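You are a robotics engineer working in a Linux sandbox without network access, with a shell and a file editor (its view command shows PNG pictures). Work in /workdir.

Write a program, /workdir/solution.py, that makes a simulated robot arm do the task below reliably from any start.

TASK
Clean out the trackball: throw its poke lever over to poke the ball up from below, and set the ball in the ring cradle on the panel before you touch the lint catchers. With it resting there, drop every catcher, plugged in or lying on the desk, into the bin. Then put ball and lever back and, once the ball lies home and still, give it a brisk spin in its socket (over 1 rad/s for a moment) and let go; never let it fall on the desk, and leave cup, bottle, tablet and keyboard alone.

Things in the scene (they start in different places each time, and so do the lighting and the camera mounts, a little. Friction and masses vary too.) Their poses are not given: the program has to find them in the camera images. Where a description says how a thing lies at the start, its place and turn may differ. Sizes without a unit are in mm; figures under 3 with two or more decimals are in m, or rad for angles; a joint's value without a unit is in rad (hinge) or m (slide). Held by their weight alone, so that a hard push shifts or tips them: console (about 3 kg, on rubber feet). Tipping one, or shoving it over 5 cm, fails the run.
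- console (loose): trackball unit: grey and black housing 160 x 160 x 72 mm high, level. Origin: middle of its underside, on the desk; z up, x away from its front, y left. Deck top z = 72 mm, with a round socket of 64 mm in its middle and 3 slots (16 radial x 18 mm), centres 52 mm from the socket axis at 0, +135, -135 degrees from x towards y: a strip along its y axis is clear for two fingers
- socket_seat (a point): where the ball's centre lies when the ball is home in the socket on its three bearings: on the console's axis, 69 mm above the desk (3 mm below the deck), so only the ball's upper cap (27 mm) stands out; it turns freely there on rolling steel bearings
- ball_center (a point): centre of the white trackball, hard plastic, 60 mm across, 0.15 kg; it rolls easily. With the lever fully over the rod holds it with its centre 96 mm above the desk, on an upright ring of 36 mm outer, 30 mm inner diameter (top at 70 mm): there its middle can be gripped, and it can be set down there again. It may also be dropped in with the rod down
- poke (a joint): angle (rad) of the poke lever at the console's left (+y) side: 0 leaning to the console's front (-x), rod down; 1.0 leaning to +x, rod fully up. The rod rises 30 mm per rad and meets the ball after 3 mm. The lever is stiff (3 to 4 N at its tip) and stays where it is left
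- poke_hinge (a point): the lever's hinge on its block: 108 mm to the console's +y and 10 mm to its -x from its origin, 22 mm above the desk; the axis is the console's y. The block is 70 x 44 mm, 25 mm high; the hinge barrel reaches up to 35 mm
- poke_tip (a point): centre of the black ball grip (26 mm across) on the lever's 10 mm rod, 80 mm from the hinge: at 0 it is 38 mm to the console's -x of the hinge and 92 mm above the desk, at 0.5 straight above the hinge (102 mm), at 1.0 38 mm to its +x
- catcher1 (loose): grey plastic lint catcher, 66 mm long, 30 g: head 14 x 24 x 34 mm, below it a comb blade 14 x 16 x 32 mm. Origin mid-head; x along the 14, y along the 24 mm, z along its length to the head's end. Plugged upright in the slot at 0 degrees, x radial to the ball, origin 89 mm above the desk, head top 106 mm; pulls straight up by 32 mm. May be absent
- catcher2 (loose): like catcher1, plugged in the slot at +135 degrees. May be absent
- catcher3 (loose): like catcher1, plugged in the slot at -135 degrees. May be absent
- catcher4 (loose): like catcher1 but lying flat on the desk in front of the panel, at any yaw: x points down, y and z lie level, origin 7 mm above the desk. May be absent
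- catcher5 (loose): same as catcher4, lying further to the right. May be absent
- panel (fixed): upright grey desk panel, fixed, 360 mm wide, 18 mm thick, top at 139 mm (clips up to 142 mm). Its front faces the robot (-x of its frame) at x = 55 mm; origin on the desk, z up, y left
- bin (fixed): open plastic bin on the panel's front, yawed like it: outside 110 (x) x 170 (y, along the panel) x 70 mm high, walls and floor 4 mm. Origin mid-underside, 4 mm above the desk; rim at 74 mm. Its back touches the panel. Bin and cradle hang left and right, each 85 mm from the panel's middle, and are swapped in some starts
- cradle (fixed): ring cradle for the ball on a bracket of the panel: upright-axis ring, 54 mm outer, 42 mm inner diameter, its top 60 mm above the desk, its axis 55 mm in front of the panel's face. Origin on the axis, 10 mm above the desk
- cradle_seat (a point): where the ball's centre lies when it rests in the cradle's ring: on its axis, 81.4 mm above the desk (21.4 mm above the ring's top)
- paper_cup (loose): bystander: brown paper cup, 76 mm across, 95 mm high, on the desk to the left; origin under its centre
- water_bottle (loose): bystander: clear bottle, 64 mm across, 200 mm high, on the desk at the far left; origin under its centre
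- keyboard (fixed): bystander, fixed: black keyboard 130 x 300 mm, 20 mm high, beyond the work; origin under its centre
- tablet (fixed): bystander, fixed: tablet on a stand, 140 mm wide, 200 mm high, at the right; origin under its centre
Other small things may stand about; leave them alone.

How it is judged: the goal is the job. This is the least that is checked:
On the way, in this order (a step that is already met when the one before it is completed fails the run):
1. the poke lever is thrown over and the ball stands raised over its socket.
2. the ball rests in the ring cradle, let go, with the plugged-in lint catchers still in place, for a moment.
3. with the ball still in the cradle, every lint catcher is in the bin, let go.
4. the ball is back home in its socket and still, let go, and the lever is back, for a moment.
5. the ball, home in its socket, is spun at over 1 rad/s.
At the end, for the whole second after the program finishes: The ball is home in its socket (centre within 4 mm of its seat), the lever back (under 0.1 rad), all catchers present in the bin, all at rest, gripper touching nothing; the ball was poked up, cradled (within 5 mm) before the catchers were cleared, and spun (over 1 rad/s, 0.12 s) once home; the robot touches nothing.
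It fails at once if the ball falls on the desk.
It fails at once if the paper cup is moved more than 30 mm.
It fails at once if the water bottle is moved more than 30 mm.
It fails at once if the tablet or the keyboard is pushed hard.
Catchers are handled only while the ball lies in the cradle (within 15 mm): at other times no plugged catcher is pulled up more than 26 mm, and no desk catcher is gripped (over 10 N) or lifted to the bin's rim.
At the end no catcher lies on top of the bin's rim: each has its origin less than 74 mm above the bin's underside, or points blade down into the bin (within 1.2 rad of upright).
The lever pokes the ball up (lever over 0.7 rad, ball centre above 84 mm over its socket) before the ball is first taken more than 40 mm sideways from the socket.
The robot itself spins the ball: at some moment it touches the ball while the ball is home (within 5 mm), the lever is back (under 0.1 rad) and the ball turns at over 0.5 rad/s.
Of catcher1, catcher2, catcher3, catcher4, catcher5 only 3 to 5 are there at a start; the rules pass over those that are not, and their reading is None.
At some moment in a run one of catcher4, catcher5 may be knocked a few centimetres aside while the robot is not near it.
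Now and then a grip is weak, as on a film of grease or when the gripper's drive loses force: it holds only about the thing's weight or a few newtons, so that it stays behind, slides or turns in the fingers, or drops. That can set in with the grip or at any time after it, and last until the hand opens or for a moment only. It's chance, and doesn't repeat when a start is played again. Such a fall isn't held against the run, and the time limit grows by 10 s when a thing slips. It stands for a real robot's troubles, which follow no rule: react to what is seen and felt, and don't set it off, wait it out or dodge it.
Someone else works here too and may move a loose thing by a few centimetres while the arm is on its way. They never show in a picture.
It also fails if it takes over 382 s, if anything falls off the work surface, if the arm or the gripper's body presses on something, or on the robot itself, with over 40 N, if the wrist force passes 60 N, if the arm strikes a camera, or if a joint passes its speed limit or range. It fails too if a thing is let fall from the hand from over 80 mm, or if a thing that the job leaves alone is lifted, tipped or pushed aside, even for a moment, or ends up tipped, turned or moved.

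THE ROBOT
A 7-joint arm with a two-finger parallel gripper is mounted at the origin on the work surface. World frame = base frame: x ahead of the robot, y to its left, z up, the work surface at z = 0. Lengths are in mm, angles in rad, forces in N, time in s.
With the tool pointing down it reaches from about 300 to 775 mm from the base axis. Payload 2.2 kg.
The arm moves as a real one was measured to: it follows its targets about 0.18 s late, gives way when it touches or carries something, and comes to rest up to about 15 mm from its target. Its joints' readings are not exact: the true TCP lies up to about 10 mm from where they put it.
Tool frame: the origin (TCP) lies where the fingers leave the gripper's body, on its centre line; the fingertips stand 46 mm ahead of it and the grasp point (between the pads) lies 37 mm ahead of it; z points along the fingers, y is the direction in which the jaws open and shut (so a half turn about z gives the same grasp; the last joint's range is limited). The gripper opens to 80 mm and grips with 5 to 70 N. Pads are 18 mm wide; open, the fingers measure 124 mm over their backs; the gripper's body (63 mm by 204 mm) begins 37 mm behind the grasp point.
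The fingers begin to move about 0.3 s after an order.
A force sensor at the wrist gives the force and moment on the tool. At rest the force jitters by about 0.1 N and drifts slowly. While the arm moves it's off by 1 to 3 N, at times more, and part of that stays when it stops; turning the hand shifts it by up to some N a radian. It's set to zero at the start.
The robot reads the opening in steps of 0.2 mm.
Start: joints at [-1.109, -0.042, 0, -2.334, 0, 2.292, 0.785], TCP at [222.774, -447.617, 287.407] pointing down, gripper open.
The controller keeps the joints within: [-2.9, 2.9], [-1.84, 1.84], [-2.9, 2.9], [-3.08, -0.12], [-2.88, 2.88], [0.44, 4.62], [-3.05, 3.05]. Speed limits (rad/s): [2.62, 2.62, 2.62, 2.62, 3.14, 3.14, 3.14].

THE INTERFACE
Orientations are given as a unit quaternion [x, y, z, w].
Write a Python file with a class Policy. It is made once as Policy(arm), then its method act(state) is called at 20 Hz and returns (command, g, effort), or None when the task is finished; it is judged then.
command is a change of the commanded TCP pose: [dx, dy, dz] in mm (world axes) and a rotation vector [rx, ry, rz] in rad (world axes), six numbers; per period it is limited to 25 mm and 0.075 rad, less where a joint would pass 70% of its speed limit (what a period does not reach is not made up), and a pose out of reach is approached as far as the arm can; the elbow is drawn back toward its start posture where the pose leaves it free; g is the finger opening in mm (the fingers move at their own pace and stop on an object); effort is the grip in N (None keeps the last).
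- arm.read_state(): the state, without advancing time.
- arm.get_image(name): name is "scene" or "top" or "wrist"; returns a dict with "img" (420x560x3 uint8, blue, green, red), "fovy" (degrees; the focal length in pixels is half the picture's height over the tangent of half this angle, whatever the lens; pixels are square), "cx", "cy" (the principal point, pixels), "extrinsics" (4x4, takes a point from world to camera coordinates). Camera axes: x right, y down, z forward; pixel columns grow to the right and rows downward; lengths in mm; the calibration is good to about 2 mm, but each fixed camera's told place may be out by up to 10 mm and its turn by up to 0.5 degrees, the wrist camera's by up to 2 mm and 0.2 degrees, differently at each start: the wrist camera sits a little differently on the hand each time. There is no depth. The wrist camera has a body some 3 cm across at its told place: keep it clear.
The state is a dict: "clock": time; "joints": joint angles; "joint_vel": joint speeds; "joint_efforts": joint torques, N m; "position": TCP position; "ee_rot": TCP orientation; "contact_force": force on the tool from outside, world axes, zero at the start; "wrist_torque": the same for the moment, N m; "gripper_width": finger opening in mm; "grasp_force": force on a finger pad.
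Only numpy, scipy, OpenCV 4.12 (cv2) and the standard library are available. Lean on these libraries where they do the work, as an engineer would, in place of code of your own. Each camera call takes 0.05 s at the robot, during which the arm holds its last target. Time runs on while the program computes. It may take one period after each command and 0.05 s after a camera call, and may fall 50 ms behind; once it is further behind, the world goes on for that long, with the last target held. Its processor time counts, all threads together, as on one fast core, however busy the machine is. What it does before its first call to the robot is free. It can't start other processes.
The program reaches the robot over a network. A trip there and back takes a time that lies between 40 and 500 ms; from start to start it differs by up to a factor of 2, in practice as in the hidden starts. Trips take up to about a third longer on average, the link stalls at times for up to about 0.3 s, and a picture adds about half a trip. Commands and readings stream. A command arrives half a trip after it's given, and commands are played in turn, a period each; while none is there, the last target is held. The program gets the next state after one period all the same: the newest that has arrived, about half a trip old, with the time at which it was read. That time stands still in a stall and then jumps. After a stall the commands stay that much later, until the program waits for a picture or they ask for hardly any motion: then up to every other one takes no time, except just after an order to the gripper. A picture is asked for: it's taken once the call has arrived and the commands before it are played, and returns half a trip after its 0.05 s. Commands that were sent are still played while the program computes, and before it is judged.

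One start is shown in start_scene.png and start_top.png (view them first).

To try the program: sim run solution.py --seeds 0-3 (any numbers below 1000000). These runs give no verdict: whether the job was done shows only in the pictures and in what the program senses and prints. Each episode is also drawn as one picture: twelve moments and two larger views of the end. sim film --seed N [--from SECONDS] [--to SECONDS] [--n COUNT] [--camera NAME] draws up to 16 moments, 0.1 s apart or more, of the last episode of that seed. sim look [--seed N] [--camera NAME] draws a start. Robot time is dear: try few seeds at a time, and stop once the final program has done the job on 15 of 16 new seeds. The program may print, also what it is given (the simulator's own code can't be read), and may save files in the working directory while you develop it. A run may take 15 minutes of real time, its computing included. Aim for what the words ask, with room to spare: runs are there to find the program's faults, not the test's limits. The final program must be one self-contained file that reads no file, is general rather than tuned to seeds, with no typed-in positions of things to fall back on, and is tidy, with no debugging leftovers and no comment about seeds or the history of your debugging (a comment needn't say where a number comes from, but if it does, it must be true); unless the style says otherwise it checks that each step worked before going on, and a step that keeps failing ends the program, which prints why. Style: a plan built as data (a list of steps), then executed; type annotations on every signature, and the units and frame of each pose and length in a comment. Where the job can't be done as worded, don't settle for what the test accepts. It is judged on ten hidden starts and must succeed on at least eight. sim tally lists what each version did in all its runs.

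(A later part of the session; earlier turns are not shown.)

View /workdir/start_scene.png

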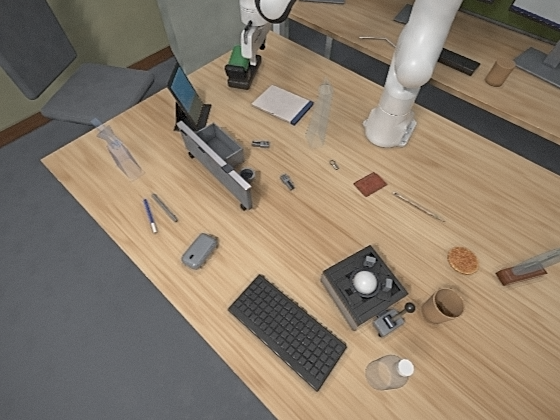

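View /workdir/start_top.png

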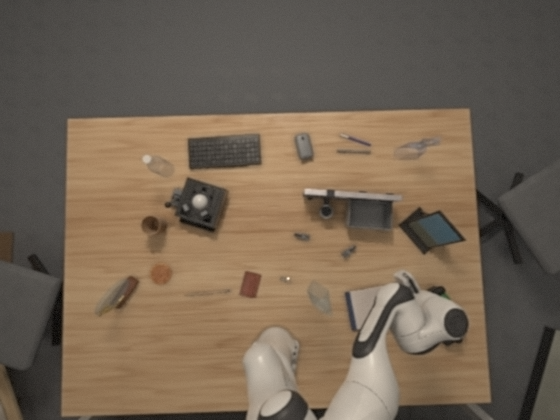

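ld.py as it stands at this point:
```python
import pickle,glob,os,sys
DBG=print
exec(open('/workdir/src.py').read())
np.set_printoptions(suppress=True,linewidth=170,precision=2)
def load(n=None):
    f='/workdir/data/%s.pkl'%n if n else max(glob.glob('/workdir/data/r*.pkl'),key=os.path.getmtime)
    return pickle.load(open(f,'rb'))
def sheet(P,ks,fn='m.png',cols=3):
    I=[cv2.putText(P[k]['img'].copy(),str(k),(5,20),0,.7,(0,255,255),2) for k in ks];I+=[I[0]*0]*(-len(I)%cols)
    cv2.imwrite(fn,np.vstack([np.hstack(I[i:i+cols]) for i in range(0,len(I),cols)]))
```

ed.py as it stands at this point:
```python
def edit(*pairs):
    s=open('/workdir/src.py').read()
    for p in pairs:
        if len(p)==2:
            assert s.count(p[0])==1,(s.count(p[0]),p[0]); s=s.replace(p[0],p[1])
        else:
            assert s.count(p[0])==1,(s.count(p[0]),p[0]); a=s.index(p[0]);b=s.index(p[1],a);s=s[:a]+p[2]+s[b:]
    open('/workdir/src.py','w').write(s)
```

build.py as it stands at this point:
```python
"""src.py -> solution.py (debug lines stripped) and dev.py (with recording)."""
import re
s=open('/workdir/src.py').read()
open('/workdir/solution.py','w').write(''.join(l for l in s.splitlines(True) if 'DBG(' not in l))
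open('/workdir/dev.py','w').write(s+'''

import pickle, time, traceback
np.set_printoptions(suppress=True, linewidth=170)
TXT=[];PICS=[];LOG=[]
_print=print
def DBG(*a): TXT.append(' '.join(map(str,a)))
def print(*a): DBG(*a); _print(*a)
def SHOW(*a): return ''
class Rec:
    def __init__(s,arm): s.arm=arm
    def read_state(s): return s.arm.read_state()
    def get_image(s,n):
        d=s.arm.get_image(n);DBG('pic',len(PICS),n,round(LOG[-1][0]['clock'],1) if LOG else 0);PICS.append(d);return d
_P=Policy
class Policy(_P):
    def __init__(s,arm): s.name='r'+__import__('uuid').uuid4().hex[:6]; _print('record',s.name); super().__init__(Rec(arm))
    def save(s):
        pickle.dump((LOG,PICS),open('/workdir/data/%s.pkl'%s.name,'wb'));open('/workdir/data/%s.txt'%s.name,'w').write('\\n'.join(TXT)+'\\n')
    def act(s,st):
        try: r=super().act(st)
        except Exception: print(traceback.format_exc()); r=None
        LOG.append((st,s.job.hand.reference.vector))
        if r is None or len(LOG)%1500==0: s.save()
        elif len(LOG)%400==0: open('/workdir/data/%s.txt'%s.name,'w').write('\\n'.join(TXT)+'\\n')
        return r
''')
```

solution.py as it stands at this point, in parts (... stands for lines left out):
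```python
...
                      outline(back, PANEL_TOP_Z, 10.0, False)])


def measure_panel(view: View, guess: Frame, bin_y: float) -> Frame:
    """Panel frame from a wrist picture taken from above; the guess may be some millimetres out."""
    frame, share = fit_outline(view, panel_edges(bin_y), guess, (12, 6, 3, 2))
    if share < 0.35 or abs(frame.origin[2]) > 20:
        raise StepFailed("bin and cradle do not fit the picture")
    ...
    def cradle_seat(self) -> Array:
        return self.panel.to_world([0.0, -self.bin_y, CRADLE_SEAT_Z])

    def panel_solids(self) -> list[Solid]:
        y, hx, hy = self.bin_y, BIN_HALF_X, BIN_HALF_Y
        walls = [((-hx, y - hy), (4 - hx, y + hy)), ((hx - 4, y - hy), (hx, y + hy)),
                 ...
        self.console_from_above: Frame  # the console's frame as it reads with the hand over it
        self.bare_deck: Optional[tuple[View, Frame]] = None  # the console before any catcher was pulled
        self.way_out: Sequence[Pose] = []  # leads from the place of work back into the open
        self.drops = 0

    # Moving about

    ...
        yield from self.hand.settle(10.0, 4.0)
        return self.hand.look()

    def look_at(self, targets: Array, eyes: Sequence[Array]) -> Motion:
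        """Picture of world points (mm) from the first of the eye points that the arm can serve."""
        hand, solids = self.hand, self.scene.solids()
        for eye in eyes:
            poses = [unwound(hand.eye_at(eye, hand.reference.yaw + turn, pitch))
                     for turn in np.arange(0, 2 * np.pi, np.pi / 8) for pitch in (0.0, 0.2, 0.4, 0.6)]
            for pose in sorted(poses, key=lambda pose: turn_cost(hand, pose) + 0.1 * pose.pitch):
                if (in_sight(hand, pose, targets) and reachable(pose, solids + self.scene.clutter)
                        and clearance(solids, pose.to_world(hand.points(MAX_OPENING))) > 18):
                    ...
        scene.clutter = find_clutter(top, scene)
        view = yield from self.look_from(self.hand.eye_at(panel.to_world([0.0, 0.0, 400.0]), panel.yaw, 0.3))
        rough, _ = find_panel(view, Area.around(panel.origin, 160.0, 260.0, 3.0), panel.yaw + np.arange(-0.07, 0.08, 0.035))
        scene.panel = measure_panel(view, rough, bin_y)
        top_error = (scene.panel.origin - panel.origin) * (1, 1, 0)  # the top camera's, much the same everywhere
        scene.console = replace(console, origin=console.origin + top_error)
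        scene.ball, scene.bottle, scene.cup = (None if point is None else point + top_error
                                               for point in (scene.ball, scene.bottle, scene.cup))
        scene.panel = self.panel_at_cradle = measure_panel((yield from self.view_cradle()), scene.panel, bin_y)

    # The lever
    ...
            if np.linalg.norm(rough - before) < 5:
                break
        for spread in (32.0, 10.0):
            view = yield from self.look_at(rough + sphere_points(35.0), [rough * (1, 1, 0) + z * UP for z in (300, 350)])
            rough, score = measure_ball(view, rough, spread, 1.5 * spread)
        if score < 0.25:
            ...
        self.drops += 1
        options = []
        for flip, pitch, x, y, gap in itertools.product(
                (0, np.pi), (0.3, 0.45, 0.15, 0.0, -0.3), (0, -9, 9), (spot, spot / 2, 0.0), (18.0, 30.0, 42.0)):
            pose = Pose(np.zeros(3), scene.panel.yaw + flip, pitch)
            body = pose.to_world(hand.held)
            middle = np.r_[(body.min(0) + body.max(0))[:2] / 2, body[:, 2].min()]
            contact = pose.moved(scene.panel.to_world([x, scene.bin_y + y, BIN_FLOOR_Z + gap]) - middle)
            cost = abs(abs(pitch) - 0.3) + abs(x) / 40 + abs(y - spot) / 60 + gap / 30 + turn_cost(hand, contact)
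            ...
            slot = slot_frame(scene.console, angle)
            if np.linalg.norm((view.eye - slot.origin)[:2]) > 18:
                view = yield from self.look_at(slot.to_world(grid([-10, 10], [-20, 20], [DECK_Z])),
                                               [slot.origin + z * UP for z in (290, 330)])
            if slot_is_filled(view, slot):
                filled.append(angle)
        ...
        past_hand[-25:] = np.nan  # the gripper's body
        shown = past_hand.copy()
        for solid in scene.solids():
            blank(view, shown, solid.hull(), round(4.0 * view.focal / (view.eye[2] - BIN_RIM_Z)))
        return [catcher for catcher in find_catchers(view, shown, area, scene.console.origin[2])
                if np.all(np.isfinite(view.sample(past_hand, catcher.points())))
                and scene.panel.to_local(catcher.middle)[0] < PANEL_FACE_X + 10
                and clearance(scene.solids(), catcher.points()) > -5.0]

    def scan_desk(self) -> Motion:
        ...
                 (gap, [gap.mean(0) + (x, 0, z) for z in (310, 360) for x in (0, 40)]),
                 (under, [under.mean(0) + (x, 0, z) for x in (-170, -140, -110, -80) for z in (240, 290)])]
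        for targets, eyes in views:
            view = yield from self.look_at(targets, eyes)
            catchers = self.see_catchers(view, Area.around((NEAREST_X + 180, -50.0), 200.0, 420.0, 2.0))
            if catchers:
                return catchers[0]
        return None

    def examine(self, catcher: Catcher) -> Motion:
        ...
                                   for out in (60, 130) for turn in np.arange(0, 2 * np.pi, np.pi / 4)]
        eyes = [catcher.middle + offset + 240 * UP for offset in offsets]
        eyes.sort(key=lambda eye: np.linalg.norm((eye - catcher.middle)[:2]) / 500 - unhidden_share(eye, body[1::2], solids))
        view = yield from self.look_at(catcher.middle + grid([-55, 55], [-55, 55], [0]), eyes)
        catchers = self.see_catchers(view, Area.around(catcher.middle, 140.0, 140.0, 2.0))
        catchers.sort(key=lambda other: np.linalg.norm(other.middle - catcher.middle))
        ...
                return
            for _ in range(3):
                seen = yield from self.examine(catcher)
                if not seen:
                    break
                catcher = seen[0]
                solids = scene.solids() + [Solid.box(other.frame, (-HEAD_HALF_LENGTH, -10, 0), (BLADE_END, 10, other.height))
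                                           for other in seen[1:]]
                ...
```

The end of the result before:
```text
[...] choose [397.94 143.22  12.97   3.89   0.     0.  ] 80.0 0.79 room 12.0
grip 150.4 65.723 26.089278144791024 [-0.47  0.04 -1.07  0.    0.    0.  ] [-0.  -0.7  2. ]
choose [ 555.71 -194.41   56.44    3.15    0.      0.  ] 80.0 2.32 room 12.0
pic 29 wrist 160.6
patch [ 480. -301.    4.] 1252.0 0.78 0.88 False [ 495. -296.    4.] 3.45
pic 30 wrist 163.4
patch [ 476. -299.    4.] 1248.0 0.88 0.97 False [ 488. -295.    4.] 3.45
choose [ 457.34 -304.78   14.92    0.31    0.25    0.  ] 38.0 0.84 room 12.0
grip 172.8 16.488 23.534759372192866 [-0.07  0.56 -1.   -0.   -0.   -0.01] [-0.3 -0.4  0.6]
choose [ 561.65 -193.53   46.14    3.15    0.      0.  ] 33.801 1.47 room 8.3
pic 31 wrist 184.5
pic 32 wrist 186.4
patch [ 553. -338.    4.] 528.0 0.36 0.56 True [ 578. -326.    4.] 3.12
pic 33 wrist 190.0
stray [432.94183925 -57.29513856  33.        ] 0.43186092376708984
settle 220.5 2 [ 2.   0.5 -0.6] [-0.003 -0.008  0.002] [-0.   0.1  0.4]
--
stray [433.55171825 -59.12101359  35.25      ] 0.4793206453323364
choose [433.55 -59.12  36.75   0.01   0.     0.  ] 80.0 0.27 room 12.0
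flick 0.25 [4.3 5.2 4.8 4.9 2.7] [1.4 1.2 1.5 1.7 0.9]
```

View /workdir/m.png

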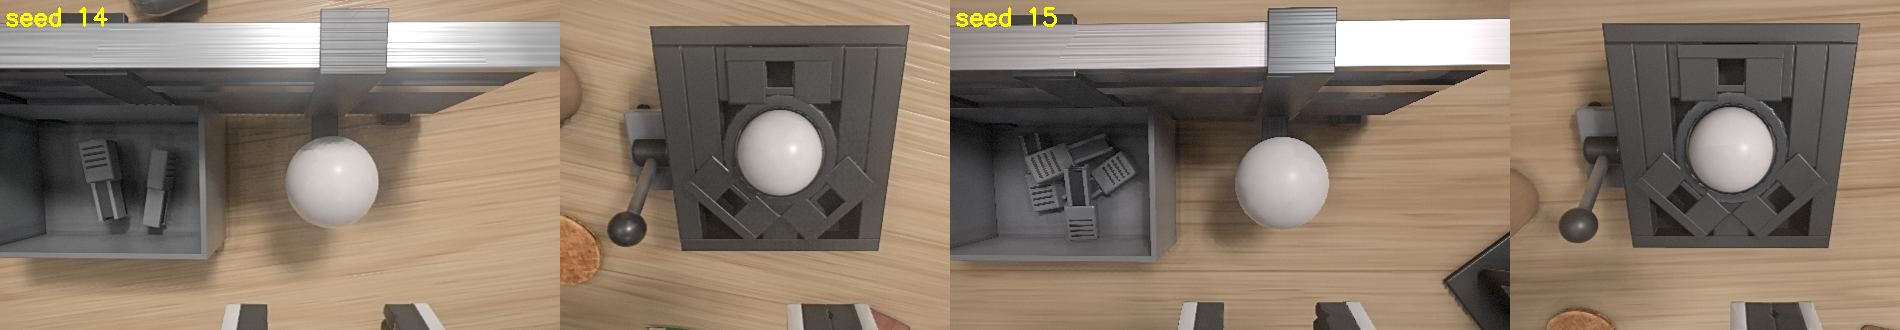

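```bash
cd /workdir; python3 t7.py rb07637 "[31,32,33]" | grep -v '^$'; python3 -c "
from ld import *
L,P=load('r07f402');a=cv2.imread('m.png');I=[cv2.resize((255*(P[k]['img']/255)**.6).astype(np.uint8),None,fx=1,fy=1) for k in (31,32)]+[cv2.resize((255*(P[34]['img'][100:268,0:224]/255)**.6).astype(np.uint8),(560,420),interpolation=2)]
cv2.imwrite('m.png',np.vstack([a,np.hstack(I)]))"
```

View /workdir/m.png

```text
clutter [(array([ 210., -452.,   60.]), array([ 70., 168.,  60.])), (array([ 176., -186.,   60.]), array([38., 36., 60.]))]
pic 31
reg 0.17 [-8.7  0.1  0. ] 0.37 [ 9.4 -8.1 -0. ]
pic 32
reg 0.0 [0. 0. 0.] 0.0 [0. 0. 0.]
patch [ 553. -338.    4.] 528.0 0.22 0.4 False [ 580. -330.    4.] 3.22
pic 33
reg 0.0 [0. 0. 0.] 0.52 [-0.6 -0.6 -0. ]
```

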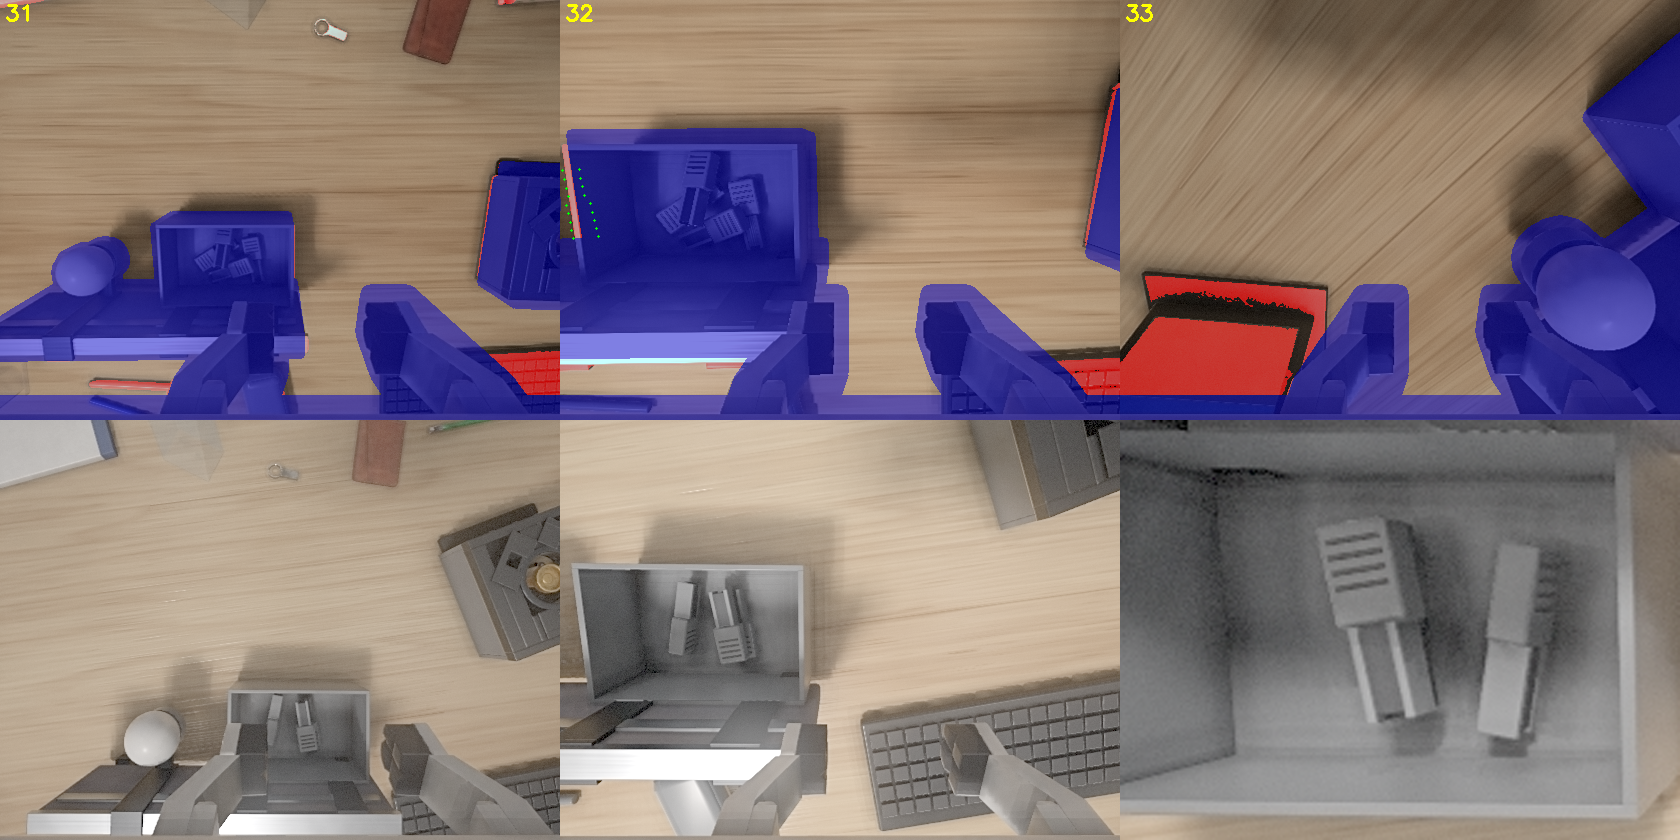

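```bash
cd /workdir; python3 - <<'E'
from ed import edit
edit(
('''eyes: Sequence[Array]) -> Motion:
        """Picture of world points (mm) from the first of the eye points that the arm can serve."""''','''eyes: Sequence[Array], yaw: float) -> Motion:
        """Picture of `targets` from the first of `eyes` (both world, mm) that the arm can serve.

        The hand stays as near to `yaw` (rad) as it can: pictures agree best when they are taken alike.
        """'''),
("hand.eye_at(eye, hand.reference.yaw + turn, pitch)","hand.eye_at(eye, yaw + turn, pitch)"),
("turn_cost(hand, pose) + 0.1 * pose.pitch","abs(pose.yaw - yaw) + 0.8 * pose.pitch"),
("[rough * (1, 1, 0) + z * UP for z in (300, 350)])","[rough * (1, 1, 0) + z * UP for z in (300, 350)], 0.0)"),
("[slot.origin + z * UP for z in (290, 330)])","[slot.origin + z * UP for z in (290, 330)], scene.console.yaw)"),
("self.look_at(targets, eyes)","self.look_at(targets, eyes, panel.yaw)"),
("[0]), eyes)","[0]), eyes, self.scene.panel.yaw)"),
("round(4.0 * view.focal / (view.eye[2] - BIN_RIM_Z))","round(2.0 + 3.0 * view.focal / (view.eye[2] - BIN_RIM_Z))"),
('''                and clearance(scene.solids(), catcher.points()) > -5.0]''','''                and clearance([*scene.solids(), scene.bin_block()], catcher.points()) > -5.0]'''),
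('''    def panel_solids(self)''','''    def bin_block(self) -> Solid:
        """The bin with all that is in and under it."""
        y = self.bin_y
        return Solid.box(self.panel, (-BIN_HALF_X, y - BIN_HALF_Y, -20), (BIN_HALF_X, y + BIN_HALF_Y, BIN_RIM_Z))

    def panel_solids(self)'''),
('''            if catchers:
                return catchers[0]
''','''            for catcher in catchers:
                if sum(np.linalg.norm(catcher.middle - place) < 25 for place in self.refuted) < 2:
                    return catcher
'''),
('''                if not seen:
''','''                if not seen:
                    self.refuted.append(catcher.middle)
'''),
("        self.drops = 0\n","        self.refuted: list[Array] = []  # where a close look showed no catcher after all (world, mm)\n        self.drops = 0  # how often the hand has gone to the bin\n"),
("(18.0, 30.0, 42.0)):","(18.0, 26.0, 42.0)):"),
('''            middle = np.r_[(body.min(0)''','''            if gap + body[:, 2].mean() - body[:, 2].min() > 60:  # mm: it would fall too far
                continue
            middle = np.r_[(body.min(0)'''),
("def measure_panel(view: View, guess: Frame, bin_y: float) -> Frame:","def measure_panel(view: View, guess: Frame, bin_y: float, known_height: bool) -> Frame:"),
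("guess, (12, 6, 3, 2))","guess, (12, 6, 3, 2), known_height)"),
("measure_panel(view, rough, bin_y)","measure_panel(view, rough, bin_y, known_height=False)"),
("        scene.panel = self.panel_at_cradle = measure_panel((yield from self.view_cradle()), scene.panel, bin_y)","        view = yield from self.view_cradle()\n        scene.panel = self.panel_at_cradle = measure_panel(view, scene.panel, bin_y, known_height=True)"),
)
E
python3 build.py; cat solution.py | sed -n '1,640p'
```

```bash
cd /workdir; sed -n '640,1010p' solution.py
```

```bash
cd /workdir; sed -n '1010,1500p' solution.py; awk 'length>120{print FILENAME":"NR": "length}' solution.py
```

```text
"""Clean out the trackball.

Conventions: lengths in mm, angles in rad, forces in N, times in s. Positions and poses are in the
world (robot base) frame as the joint readings give it, unless a comment names another frame.
The fixed top camera finds things roughly; the wrist camera measures them again just before each
grip, which also cancels most of the error of the joint readings.
"""
from __future__ import annotations

import itertools
from dataclasses import dataclass, field, replace
from functools import cached_property, partial
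from typing import Any, Callable, Generator, Iterable, Optional, Sequence

import cv2
import numpy as np
from scipy.ndimage import gaussian_filter1d, map_coordinates
from scipy.optimize import differential_evolution, least_squares
from scipy.spatial.transform import Rotation

cv2.setNumThreads(1)

Array = np.ndarray
Motion = Generator[Array, None, Any]  # yields one 6-vector command per period
Stencil = Callable[[Array, Array], Array]  # weights over an object's own (x, y), mm

UP = np.array([0.0, 0.0, 1.0])
NEAREST_X = 290.0  # mm: the arm cannot work nearer to its base

# Console frame, mm: origin in the middle of its underside, x away from its front, y left.
DECK_HALF, DECK_Z = 80.0, 72.0
BALL_RADIUS, BALL_HOME_Z, BALL_RAISED_Z = 30.0, 69.0, 96.0
HINGE = np.array([-10.0, 108.0, 22.0])
LEVER_LENGTH, KNOB_RADIUS = 80.0, 13.0
SLOT_RADIUS, PLUG_ORIGIN_Z, PLUG_TOP_Z = 52.0, 89.0, 106.0
SLOT_ANGLES = (0.0, 0.75 * np.pi, -0.75 * np.pi)  # rad from the console's x

# Panel frame, mm: origin on the desk, the panel's face at x = 55, bin and cradle centred on x = 0.
PANEL_FACE_X, PANEL_BACK_X, PANEL_HALF_Y, PANEL_TOP_Z = 55.0, 73.0, 180.0, 139.0
HANG_Y = 85.0
BIN_HALF_X, BIN_HALF_Y, BIN_RIM_Z, BIN_FLOOR_Z = 55.0, 85.0, 74.0, 8.0
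RING_RADIUS, RING_BOTTOM_Z, RING_TOP_Z, CRADLE_SEAT_Z = 27.0, 33.0, 60.0, 81.4

# Frame of a lying catcher, mm: origin on the desk under the middle of its head, x to the blade's end.
HEAD_HALF_LENGTH, BLADE_END = 17.0, 49.0
HEAD_WIDTH, BLADE_WIDTH, CATCHER_THICKNESS = 24.0, 16.0, 14.0

BOTTLE_RADIUS, BOTTLE_HEIGHT = 32.0, 200.0  # mm
CUP_RADIUS, CUP_HEIGHT = 38.0, 95.0  # mm


class StepFailed(Exception):
    """A step did not have its effect; the message says what was seen or felt."""


# ------------------------------------------------------------------------------------- geometry

@dataclass(frozen=True)
class Frame:
    """An upright object frame: origin in the world (mm) and yaw about the world's z (rad)."""
    origin: Array
    yaw: float

    @property
    def matrix(self) -> Array:
        c, s = np.cos(self.yaw), np.sin(self.yaw)
        return np.array([[c, -s, 0.0], [s, c, 0.0], [0.0, 0.0, 1.0]])

    def to_world(self, points: Any) -> Array:
        return np.asarray(points, float) @ self.matrix.T + self.origin

    def to_local(self, points: Any) -> Array:
        return (np.asarray(points, float) - self.origin) @ self.matrix


def knob_centre(angle: Any) -> Array:
    """Centre of the lever's ball grip (console frame, mm) at a lever angle (rad)."""
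    lean = np.asarray(angle) - 0.5
    return HINGE + LEVER_LENGTH * np.stack([np.sin(lean), 0 * lean, np.cos(lean)], -1)


def slot_frame(console: Frame, angle: float) -> Frame:
    """Frame on the desk under a catcher slot, x radial to the ball."""
    centre = SLOT_RADIUS * np.array([np.cos(angle), np.sin(angle), 0.0])
    return Frame(console.to_world(centre), console.yaw + angle)


def grid(*axes: Any) -> Array:
    """All combinations of the given coordinates, one point per row."""
    return np.stack(np.meshgrid(*axes, indexing="ij"), -1).reshape(-1, len(axes)).astype(float)


def rectangle_distance(x: Array, y: Array, half_x: float, half_y: float) -> Array:
    """Distance (mm, negative inside) from a centred rectangle, with square corners."""
    return np.maximum(np.abs(x) - half_x, np.abs(y) - half_y)


# --------------------------------------------------------------------------------------- vision

class View:
    """One picture with its pinhole calibration."""

    def __init__(self, picture: dict[str, Any]) -> None:
        self.colour = picture["img"].astype(np.float32)
        self.focal = self.colour.shape[0] / 2 / np.tan(np.radians(picture["fovy"]) / 2)  # pixels
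        self.principal = np.array([picture["cx"], picture["cy"]])  # pixels
        self.extrinsics = np.asarray(picture["extrinsics"], float)
        self.eye = np.linalg.inv(self.extrinsics)[:3, 3]  # world, mm
        smooth = cv2.GaussianBlur(self.colour, (0, 0), 0.7)
        self.blue, red = smooth[..., 0], smooth[..., 2]
        warmth = (red - self.blue) / (red + self.blue + 10.0)
        wood = np.median(warmth[warmth > 0.15]) if np.any(warmth > 0.15) else 0.3
        # +1 on the grey, black and white parts, -1 on the wooden desk, in light and shade alike.
        self.grey = np.clip((0.58 - warmth / wood) * 3.2, -1.0, 1.0).astype(np.float32)

    def project(self, points: Array) -> Array:
        """World points (mm) to pixels (column, row)."""
        local = points @ self.extrinsics[:3, :3].T + self.extrinsics[:3, 3]
        return self.principal + self.focal * local[..., :2] / np.maximum(local[..., 2:], 1.0)

    @staticmethod
    def read(image: Array, pixels: Array) -> Array:
        """Interpolated values of a one-channel image; NaN outside it."""
        return map_coordinates(image, [pixels[..., 1], pixels[..., 0]], order=1, cval=np.nan)

    def sample(self, image: Array, points: Array) -> Array:
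        """Values of a one-channel image at world points (mm); NaN outside the picture."""
        return self.read(image, self.project(points))


@dataclass(frozen=True)
class Area:
    """A level search raster: world x and y coordinates (mm) of its cells."""
    xs: Array
    ys: Array

    @staticmethod
    def around(centre: Sequence[float], half_x: float, half_y: float, cell: float) -> Area:
        return Area(centre[0] + np.arange(-half_x, half_x, cell), centre[1] + np.arange(-half_y, half_y, cell))

    def points(self, z: float) -> Array:
        return grid(self.xs, self.ys, [z]).reshape(len(self.xs), len(self.ys), 3)


def contrast(inside: Array, outside: Array) -> Array:
    """Stencil weights that give half the mean over one region less half the mean over another."""
    return 0.5 * (inside / inside.sum() - outside / outside.sum())


def correlate(area: Area, layers: Sequence[tuple[Array, Stencil]], yaws: Array, reach: float) -> Array:
    """Score [yaw, x, y] of an object whose stencils (within `reach` mm) are laid over maps of the area."""
    cell = area.xs[1] - area.xs[0]
    steps = cell * np.arange(-int(reach / cell), int(reach / cell) + 1)
    dx, dy = np.meshgrid(steps, steps, indexing="ij")
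    scores = np.zeros((len(yaws), len(area.xs), len(area.ys)), np.float32)
    for score, c, s in zip(scores, np.cos(yaws), np.sin(yaws)):
        for plan, stencil in layers:
            kernel = stencil(c * dx + s * dy, c * dy - s * dx).astype(np.float32)
            score += cv2.filter2D(np.nan_to_num(plan), -1, kernel, borderType=cv2.BORDER_CONSTANT)
    return scores


def best_frame(area: Area, scores: Array, yaws: Array, z: float) -> tuple[Frame, float]:
    k, i, j = np.unravel_index(np.argmax(scores), scores.shape)
    return Frame(np.array([area.xs[i], area.ys[j], z]), float(yaws[k])), float(scores[k, i, j])


def outline(corners: Any, z: float, spacing: float, closed: bool = True) -> Array:
    """Rows (point, outward normal) along an anticlockwise polygon at height z; object frame, mm."""
    corners = np.asarray(corners, float)
    rows = []
    for a, b in list(zip(corners, np.roll(corners, -1, 0)))[:None if closed else -1]:
        length = np.linalg.norm(b - a)
        count = max(int(length / spacing), 1)
        normal = np.array([b[1] - a[1], a[0] - b[0], 0.0]) / length
        rows += [np.r_[a + (b - a) * (k + 0.5) / count, z, normal] for k in range(count)]
    return np.array(rows)


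def fit_outline(view: View, edges: Array, frame: Frame, searches: Sequence[int],
                known_height: bool = False) -> tuple[Frame, float]:
    """Refine a frame so that the object's top edges fall on grey-to-wood edges of the picture.

    `searches` are the search ranges (pixels) of successive rounds. A small tilt is fitted too and
    dropped: it comes from the joint readings. Also returns the share of the edge points that fit.
    """
    sight = frame.to_local(view.eye) - edges[:, :3]
    edges = edges[np.sum(sight * edges[:, 3:], 1) < 0.03 * sight[:, 2]]  # no side face shows behind these
    middle = edges[:, :3].mean(0)

    def placed(change: Array) -> Array:
        tilt = Rotation.from_rotvec(np.r_[change[4:], 0.0] / 100)
        return shifted(change).to_world(tilt.apply(edges[:, :3] - middle) + middle)

    def shifted(change: Array) -> Frame:
        return Frame(frame.origin + change[:3] * (1, 1, not known_height), frame.yaw + change[3] / 100)

    fitted, share = np.zeros(6), 0.0
    for search in searches:
        points, normals = placed(fitted), edges[:, 3:] @ shifted(fitted).matrix.T
        pixels = view.project(points)
        along = view.project(points + np.cross(normals, UP)) - pixels
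        across = np.stack([along[:, 1], -along[:, 0]], 1) / (np.linalg.norm(along, axis=1, keepdims=True) + 1e-9)
        across *= np.sign(np.sum(across * (view.project(points + normals) - pixels), 1, keepdims=True))
        offsets = np.arange(-search - 2.5, search + 2.6, 0.25)  # pixels
        lines = pixels[:, None] + offsets[:, None] * across[:, None]
        slope = np.sqrt(sum(gaussian_filter1d(view.read(view.colour[..., c], lines), 3.0, order=1) ** 2
                            for c in range(3)))
        grey = view.read(view.grey, lines)
        strength = np.nan_to_num(slope[:, 10:-10] * np.clip(grey[:, :-20] - grey[:, 20:] - 0.4, 0.0, None))
        found = strength.max(1) > 0.7
        if found.sum() < 12:
            return frame, 0.0
        targets = pixels + offsets[10:-10][strength.argmax(1), None] * across

        def misfit(change: Array) -> Array:
            gaps = np.sum((view.project(placed(change)) - targets) * across, 1)
            return np.r_[gaps[found], 0.1 * change[:4], 0.07 * search * change[4:]]

        result = least_squares(misfit, fitted, loss="cauchy", f_scale=0.2 * search, xtol=1e-3, ftol=1e-4)
        fitted, share = result.x, float(np.sum(np.abs(result.fun[:-6]) < 1.0) / len(edges))
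    return shifted(fitted), share


def sphere_contrast(view: View, image: Array, centres: Array, radius: float, margin: float) -> Array:
    """How much brighter than its surroundings a sphere at each centre (world, mm) is along its rim.

    Compares `margin` mm inside and outside the rim; the result lies in -1..1.
    """
    sight = centres - view.eye
    distance = np.linalg.norm(sight, axis=1, keepdims=True)
    right = np.cross(sight, view.extrinsics[1, :3])
    right /= np.linalg.norm(right, axis=1, keepdims=True)
    turns = np.linspace(0, 2 * np.pi, 32, endpoint=False)[:, None]
    spokes = np.cos(turns) * right[:, None] + np.sin(turns) * np.cross(sight / distance, right)[:, None]
    rim = (radius / np.sqrt(np.maximum(1 - (radius / distance) ** 2, 0.01)))[:, None]
    inner, outer = (view.sample(image, centres[:, None] + (rim + m) * spokes) for m in (-margin, margin))
    return np.nan_to_num(np.tanh(3.0 * (inner - outer) / (inner + outer + 10.0))).mean(1)


def measure_ball(view: View, guess: Array, spread: float, spread_z: float) -> tuple[Array, float]:
    """Centre of the ball (world, mm) within the given spreads (mm) of a guess, and its rim contrast."""
    centre, score = guess, 0.0
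    for half, half_z, margin in ((spread, spread_z, max(spread / 4, 2.5)),
                                 (spread / 4, min(spread_z, 9.0), 1.5), (1.5, min(spread_z, 3.0), 1.0)):
        across = np.linspace(-half, half, 9)
        level = centre + grid(across, across, [0.0])
        sight = (centre - view.eye) / (centre - view.eye)[2]
        centres = np.vstack([level + rise * sight for rise in np.unique(np.linspace(-half_z, half_z, 9))])
        scores = sphere_contrast(view, view.blue, centres, BALL_RADIUS, margin)
        centre, score = centres[scores.argmax()], float(scores.max())
    return centre, score


def measure_lever(view: View, console: Frame) -> float:
    """The lever's angle (rad), from where its black grip shows."""
    angles = np.arange(-0.15, 1.15, 0.01)
    scores = -sphere_contrast(view, view.colour[..., 2], console.to_world(knob_centre(angles)), KNOB_RADIUS, 2.5)
    if scores.max() < 0.3:
        raise StepFailed("the lever's grip is not to be seen")
    return float(np.mean(angles[scores > 0.95 * scores.max()]))


def deck_stencil(x: Array, y: Array) -> Array:
    distance = rectangle_distance(x, y, DECK_HALF, DECK_HALF)
    return contrast((distance < 0) & (distance > -20), (distance > 0) & (distance < 20))


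def block_stencil(x: Array, y: Array) -> Array:
    block = rectangle_distance(x - HINGE[0], y - HINGE[1], 35.0, 22.0) < 0
    return 0.2 * block / block.sum()


def ball_stencil(x: Array, y: Array) -> Array:
    radius = np.hypot(x, y)
    return contrast(radius < 24, (radius > 34) & (radius < 75))


def find_console(view: View, area: Area, yaws: Array, z: float, with_ball: bool) -> Frame:
    """Rough console frame: a grey square and the lever's block, on request with the white ball."""
    deck = area.points(z + DECK_Z)
    layers = [(view.sample(view.grey, deck), deck_stencil),
              (view.sample(view.grey, area.points(z + HINGE[2])), block_stencil)]
    if with_ball:
        brightness = np.log(view.sample(view.blue, deck) + 10.0)
        layers.append((brightness - np.nanmedian(brightness), ball_stencil))
    frame, score = best_frame(area, correlate(area, layers, yaws, 145.0), yaws, z)
    if score < (0.5 if with_ball else 0.2):
        raise StepFailed("the console is not to be seen")
    return frame


DECK_EDGES = outline(DECK_HALF * np.array([(-1, -1), (1, -1), (1, 1), (-1, 1)]), DECK_Z, 4.0)


def measure_console(view: View, guess: Frame) -> Frame:
    """Console frame from a wrist picture; the console may lie some centimetres from the guess."""
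    frame, share = fit_outline(view, DECK_EDGES, guess, (12, 5, 2))
    if share < 0.5:
        area = Area.around(guess.origin, 170.0, 170.0, 4.0)
        rough = find_console(view, area, guess.yaw + np.arange(-0.4, 0.41, 0.05), guess.origin[2], False)
        frame, share = max((frame, share), fit_outline(view, DECK_EDGES, rough, (12, 5, 2)), key=lambda fit: fit[1])
    if share < 0.3 or abs(frame.origin[2]) > 20:
        raise StepFailed("the console's outline does not fit the picture")
    return frame


def find_panel(view: View, area: Area, yaws: Array) -> tuple[Frame, float]:
    """Rough panel frame, and the bin's y in it (mm); the cradle hangs at the opposite y."""
    top, rim = (view.sample(view.grey, area.points(z)) for z in (PANEL_TOP_Z, BIN_RIM_Z))

    def bar(x: Array, y: Array) -> Array:
< truncated lines 313-337 >
...            outline(back, PANEL_TOP_Z, 10.0, False)])


def measure_panel(view: View, guess: Frame, bin_y: float, known_height: bool) -> Frame:
    """Panel frame from a wrist picture taken from above; the guess may be some millimetres out."""
    frame, share = fit_outline(view, panel_edges(bin_y), guess, (12, 6, 3, 2), known_height)
    if share < 0.35 or abs(frame.origin[2]) > 20:
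        raise StepFailed("bin and cradle do not fit the picture")
    return frame


def find_ball(view: View, area: Area) -> Array:
    """Rough centre of the ball (world, mm) anywhere in an area, taken to be at its home height."""
    centres = area.points(BALL_HOME_Z).reshape(-1, 3)
    centres = centres[view.sample(view.grey, centres) > 0]
    scores = sphere_contrast(view, view.blue, centres, BALL_RADIUS - 1, 8.0)
    if scores.max() < 0.3:
        raise StepFailed("the ball is not to be seen")
    return centres[scores.argmax()]


def find_bottle(view: View, area: Area, console: Frame) -> Optional[Array]:
    """Foot of the water bottle (world, mm), from its white cap left of the console; None if none shows."""
    caps = area.points(BOTTLE_HEIGHT).reshape(-1, 3)
    away = caps - console.origin
    caps = caps[(view.sample(view.grey, caps) > 0) & (away[:, 1] > 60) & (np.linalg.norm(away[:, :2], axis=1) > 130)]
    scores = sphere_contrast(view, view.blue, caps, 15.0, 8.0)
    return caps[scores.argmax()] * (1, 1, 0) if len(caps) and scores.max() > 0.45 else None


def find_cup(view: View, area: Area, console: Frame) -> Optional[Array]:
    """Foot of the paper cup (world, mm), from its dark brown mouth left of the console; None if none shows."""
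    def mouth(x: Array, y: Array) -> Array:
        radius = np.hypot(x, y)
        return contrast(radius < CUP_RADIUS - 3, (radius > CUP_RADIUS + 2) & (radius < CUP_RADIUS + 20))

    points = area.points(CUP_HEIGHT)
    brightness = np.log(view.sample(view.blue, points) + 10.0)
    warm = view.sample(view.grey, points) < -0.8
    scores = correlate(area, [((np.nanmedian(brightness) - brightness) * warm, mouth)], np.zeros(1), 60.0)
    away = points - console.origin
    scores[:, (away[..., 1] < 60) | (np.linalg.norm(away[..., :2], axis=-1) < 130) | (points[..., 0] < NEAREST_X + 40)] = 0.0
    frame, score = best_frame(area, scores, np.zeros(1), 0.0)
    return frame.origin if score > 0.1 else None


def slot_is_filled(view: View, slot: Frame) -> bool:
    """Whether a catcher stands in a slot seen from straight above: a light head shows, or a black hole."""
    def level(xs: Any, ys: Any, z: float) -> float:
        return float(np.nanmedian(view.sample(view.blue, slot.to_world(grid(xs, ys, [z])))))

    middle = level(np.linspace(-4, 4, 5), np.linspace(-5, 5, 5), PLUG_ORIGIN_Z)
    deck = level(np.linspace(-6, 6, 5), [-28, -24, -20, 20, 24, 28], DECK_Z)
    return middle > 0.8 * deck


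@dataclass(frozen=True)
class Catcher:
    """A catcher that lies flat or on its narrow side."""
    frame: Frame
    on_side: bool

    @property
    def height(self) -> float:
        return HEAD_WIDTH if self.on_side else CATCHER_THICKNESS

    @property
    def middle(self) -> Array:
        return self.frame.to_world([(BLADE_END - HEAD_HALF_LENGTH) / 2, 0.0, self.height / 2])

    def width_at(self, x: float) -> float:
        """Its level width (mm) at `x` mm from the middle of its head."""
        return CATCHER_THICKNESS if self.on_side else HEAD_WIDTH if x < HEAD_HALF_LENGTH + 5 else BLADE_WIDTH

    def points(self) -> Array:
        """World points (mm) along its edges."""
        rows = [grid([x], np.array([-0.5, 0.5]) * self.width_at(x), [2.0, self.height])
                for x in np.linspace(-HEAD_HALF_LENGTH, BLADE_END, 9)]
        return self.frame.to_world(np.vstack(rows))

    def top_points(self) -> Array:
        """World points (mm) spread over its upper face."""
        points = grid(np.arange(-16.0, BLADE_END, 3), np.arange(-10.5, 11, 3), [self.height])
        return self.frame.to_world(points[self.distance(points[:, 0], points[:, 1]) < 0])

    def distance(self, x: Array, y: Array) -> Array:
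        """Distance (mm) from its outline, in its own frame."""
        head = rectangle_distance(x, y, HEAD_HALF_LENGTH, self.width_at(0.0) / 2)
        blade = rectangle_distance(x - BLADE_END / 2, y, BLADE_END / 2, self.width_at(BLADE_END) / 2)
        return np.minimum(head, blade)


def match_catcher(view: View, shown: Array, centre: Array, half: float, cell: float, yaws: Array,
                  on_side: bool) -> tuple[Catcher, float]:
    """Best catcher within `half` mm of `centre` (on the desk, mm) in a grey map with hidden parts NaN.

    The score is about 0.9 for a catcher in full view and shrinks with the part that is hidden.
    """
    model = Catcher(Frame(centre, 0.0), on_side)
    reach = BLADE_END + 12.0
    area = Area.around(centre, half + reach, half + reach, cell)
    grey = view.sample(shown, area.points(centre[2] + model.height - 2.0))

    def body(x: Array, y: Array) -> Array:
        weights = np.clip(-model.distance(x, y) / cell, 0.0, 1.0)
        return weights / weights.sum()

    def border(x: Array, y: Array) -> Array:
        weights = np.clip((3.5 - np.abs(model.distance(x, y) - 4.5)) / cell, 0.0, 1.0)
        return weights / weights.sum()

    scores = correlate(area, [(1.5 * grey - 0.5, body), (-0.6 * (grey + 1.0), border)], yaws, reach)
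    scores[:, np.abs(area.points(0.0) - centre)[..., :2].max(-1) > half] = -1.0
    frame, score = best_frame(area, scores, yaws, centre[2])
    return Catcher(frame, on_side), score


def grey_patches(view: View, shown: Array, area: Area, z: float) -> list[Array]:
    """The connected grey patches of a picture, each as the points (mm) it covers on the level z."""
    points = area.points(z)
    mask = cv2.morphologyEx((view.sample(shown, points) > 0).astype(np.uint8), cv2.MORPH_OPEN, np.ones((3, 3)))
    count, labels = cv2.connectedComponents(mask)
    return [points[labels == label] for label in range(1, count)]


def find_catchers(view: View, shown: Array, area: Area, desk_z: float) -> list[Catcher]:
    """The catchers lying in an area of the desk (whose height reads `desk_z` mm), best match first."""
    cell = area.xs[1] - area.xs[0]
    shown, found = shown.copy(), []
    for patch in grey_patches(view, shown, area, desk_z + CATCHER_THICKNESS - 2.0):
        size = len(patch) * cell ** 2  # mm^2
        if not 160 < size < 4000:
            continue
        centre = np.r_[patch.mean(0)[:2], desk_z]
        for _ in range(1 + int(size > 2000)):
            rough = (match_catcher(view, shown, centre, np.ptp(patch, axis=0).max() / 2 + 14, 2.0,
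                                   np.arange(0, 2 * np.pi, 0.13), on_side) for on_side in (False, True))
            catcher, _ = max(rough, key=lambda fit: fit[1] - 0.1 * fit[0].on_side)
            catcher, score = match_catcher(view, shown, catcher.frame.origin, 4.0, 1.0,
                                           catcher.frame.yaw + np.arange(-0.12, 0.13, 0.03), catcher.on_side)
            visible = np.mean(np.isfinite(view.sample(shown, catcher.top_points())))
            if visible > (0.8 if catcher.on_side else 0.12) and score > 0.55 * visible:
                found.append((score, catcher))
                blank(view, shown, catcher.points(), 2)
    return [catcher for _, catcher in sorted(found, key=lambda fit: -fit[0])]


def lighter_on_deck(view: View, console: Frame, before: View, console_before: Frame) -> Array:
    """Map of a picture: +1 where the deck is lighter than in an earlier one, -1 elsewhere on it, NaN off it."""
    corners = grid([-DECK_HALF, DECK_HALF], [-DECK_HALF, DECK_HALF], [DECK_Z])
    now, then = view.project(console.to_world(corners)), before.project(console_before.to_world(corners))
    warp = cv2.getPerspectiveTransform(then.astype(np.float32), now.astype(np.float32))
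    earlier = cv2.warpPerspective(before.blue, warp, view.blue.shape[::-1])
    change = np.log((view.blue + 10.0) / (earlier + 10.0))
    deck = cv2.fillConvexPoly(np.zeros_like(change), cv2.convexHull(now.round().astype(np.int32)), 1.0) > 0
    lighter = (change > np.median(change[deck]) + 0.22).astype(np.float32)
    lighter = cv2.morphologyEx(cv2.medianBlur(lighter, 5), cv2.MORPH_CLOSE, np.ones((15, 15)))
    shown = np.where(deck, 2 * lighter - 1, np.nan).astype(np.float32)
    for angle in SLOT_ANGLES:  # a plugged head may have made these parts light before
        head = slot_frame(console, angle).to_world(grid([-7, 7], [-12, 12], [PLUG_TOP_Z]))
        blank(view, shown, head, 2)
    return shown


def blank(view: View, image: Array, points: Array, border: int) -> None:
    """Set the part of an image to NaN that a convex body (world points, mm) covers, plus a border (pixels)."""
    hull = cv2.convexHull(np.clip(view.project(points), -4000, 4000).round().astype(np.int32))
    cv2.fillConvexPoly(image, hull, np.nan)
    cv2.polylines(image, [hull], True, np.nan, 2 * border)


# ------------------------------------------------------------------------- hand and obstacles

GRASP_DEPTH, TIP_DEPTH = 37.0, 9.0  # mm: from the TCP to the grasp point, from there to the fingertips
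MAX_OPENING = 80.0  # mm


@dataclass(frozen=True)
class Pose:
    """A hand pose: grasp point (world, mm) and angles (rad), all zero when it points down, camera ahead.

    `yaw` turns it about the vertical and is not wrapped; `pitch` leans the fingers toward the camera's
    side; `roll` tips the line of the jaws. The hand frame is the tool frame moved to the grasp point.
    """
    point: Array
    yaw: float
    pitch: float = 0.0
    roll: float = 0.0

    @cached_property
    def matrix(self) -> Array:
        return Rotation.from_euler("ZYX", [self.yaw, -self.pitch, np.pi + self.roll]).as_matrix()

    @property
    def vector(self) -> Array:
        return np.r_[self.point, self.yaw, self.pitch, self.roll]

    @staticmethod
    def of(vector: Array) -> Pose:
        return Pose(vector[:3], *vector[3:])

    @staticmethod
    def from_matrix(point: Array, matrix: Array) -> Pose:
        yaw, pitch, roll = Rotation.from_matrix(matrix * (1, -1, -1)).as_euler("ZYX")
        return Pose(point, yaw, -pitch, roll)

    def moved(self, shift: Any) -> Pose:
        return replace(self, point=self.point + shift)

    def backed(self, distance: float) -> Pose:
        """The pose `distance` mm back along the fingers."""
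        return self.moved(-distance * self.matrix[:, 2])

    def to_world(self, points: Any) -> Array:
        return np.asarray(points, float) @ self.matrix.T + self.point

    def to_local(self, points: Any) -> Array:
        return (np.asarray(points, float) - self.point) @ self.matrix


def sphere_points(radius: float) -> Array:
    """Points on a sphere of the given radius (mm) about the origin."""
    directions = grid(*[np.linspace(-1, 1, 4)] * 3)
    return radius * directions / np.linalg.norm(directions, axis=1, keepdims=True)


def finger_points(opening: float, side: float) -> Array:
    """Points on one finger (side -1 or +1) at an opening (mm); hand frame, mm."""
    profile = [(9, 0, 13), (0, 0, 14), (-9, 0, 15), (-18, 4, 20), (-27, 8, 25), (-37, 8, 25)]  # z, inner y, outer y
    return np.vstack([grid([-9, 0, 9], side * (opening / 2 + np.linspace(inner, outer, 3)), [z])
                      for z, inner, outer in profile])


def body_points() -> Array:
    """Points on the gripper's body and on the wrist above it; hand frame, mm."""
    box = grid(np.linspace(-1, 1, 5), np.linspace(-102, 102, 21), [0, -7, -14, -30, -48, -66])  # z from the TCP
    box = box[(np.abs(box[:, 0]) == 1) | (np.abs(box[:, 1]) == 102) | (box[:, 2] == 0)]
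    box[:, 0] *= np.interp(box[:, 2], [-14, -7, 0], [31.5, 27, 20])  # the long lower edges are bevelled
    box[:, 2] -= GRASP_DEPTH
    turns, heights = grid(np.arange(0, 2 * np.pi, 0.4), [-112, -140, -170, -200]).T
    return np.vstack([box, np.c_[52 * np.cos(turns), 52 * np.sin(turns), heights]])


@dataclass(frozen=True)
class Solid:
    """An obstacle: an upright box (half sizes, mm) about a frame's origin, grown by `round_xy` mm in
    the level directions (a cylinder, if the box is a line) and by `round_all` mm in all (a sphere)."""
    frame: Frame
    half: Sequence[float]
    round_xy: float = 0.0
    round_all: float = 0.0

    @staticmethod
    def box(frame: Frame, low: Sequence[float], high: Sequence[float], round_xy: float = 0.0) -> Solid:
        """The box between two corners given in `frame` (mm)."""
        return Solid(Frame(frame.to_world(np.add(low, high) / 2), frame.yaw), np.subtract(high, low) / 2, round_xy)

    @staticmethod
    def sphere(centre: Array, radius: float) -> Solid:
        return Solid(Frame(centre, 0.0), (0.0, 0.0, 0.0), 0.0, radius)

    def distances(self, points: Array) -> Array:
        """Distances (mm, negative inside) of world points from it."""
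        x, y, z = (np.abs(self.frame.to_local(points)) - self.half).T
        level = np.hypot(np.maximum(x, 0), np.maximum(y, 0)) + np.minimum(np.maximum(x, y), 0) - self.round_xy
        outside = np.hypot(np.maximum(level, 0), np.maximum(z, 0))
        return outside + np.minimum(np.maximum(level, z), 0) - self.round_all

    def hull(self) -> Array:
        """World points (mm) whose convex hull is the solid."""
        turns = np.arange(0, 2 * np.pi, np.pi / 8)
        rounding = self.round_xy * np.c_[np.cos(turns), np.sin(turns), 0 * turns]
        rounding = sphere_points(self.round_all) if self.round_all else rounding
        corners = grid(*[(-h, h) for h in self.half])
        return self.frame.to_world((corners[:, None] + rounding).reshape(-1, 3))


def clearance(solids: Iterable[Solid], points: Array, enough: float = 40.0) -> float:
    """Least distance (mm, at most `enough`) of world points from the solids."""
    low, high = points.min(0), points.max(0)
    least = enough
    for solid in solids:
        reach = np.array([np.hypot(*solid.half[:2]) + solid.round_xy] * 2 + [solid.half[2]]) + solid.round_all
        if np.all(solid.frame.origin + reach + least > low) and np.all(solid.frame.origin - reach - least < high):
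            least = min(least, float(solid.distances(points).min()))
    return least


@dataclass
class Scene:
    """What is known of the things on the desk; world frame, mm and rad."""
    console: Frame
    panel: Frame
    bin_y: float  # the bin's y in the panel frame
    bottle: Optional[Array]  # its foot, if it was seen
    cup: Optional[Array]  # likewise
    ball: Optional[Array]  # its centre; None while it is in the hand or lost
    lever: float = 0.0
    plugged: list[float] = field(default_factory=lambda: list(SLOT_ANGLES))  # angles of the slots not known to be empty
    clutter: list[Solid] = field(default_factory=list)  # other things on the desk, taken to be tall

    @property
    def cradle_seat(self) -> Array:
        return self.panel.to_world([0.0, -self.bin_y, CRADLE_SEAT_Z])
```

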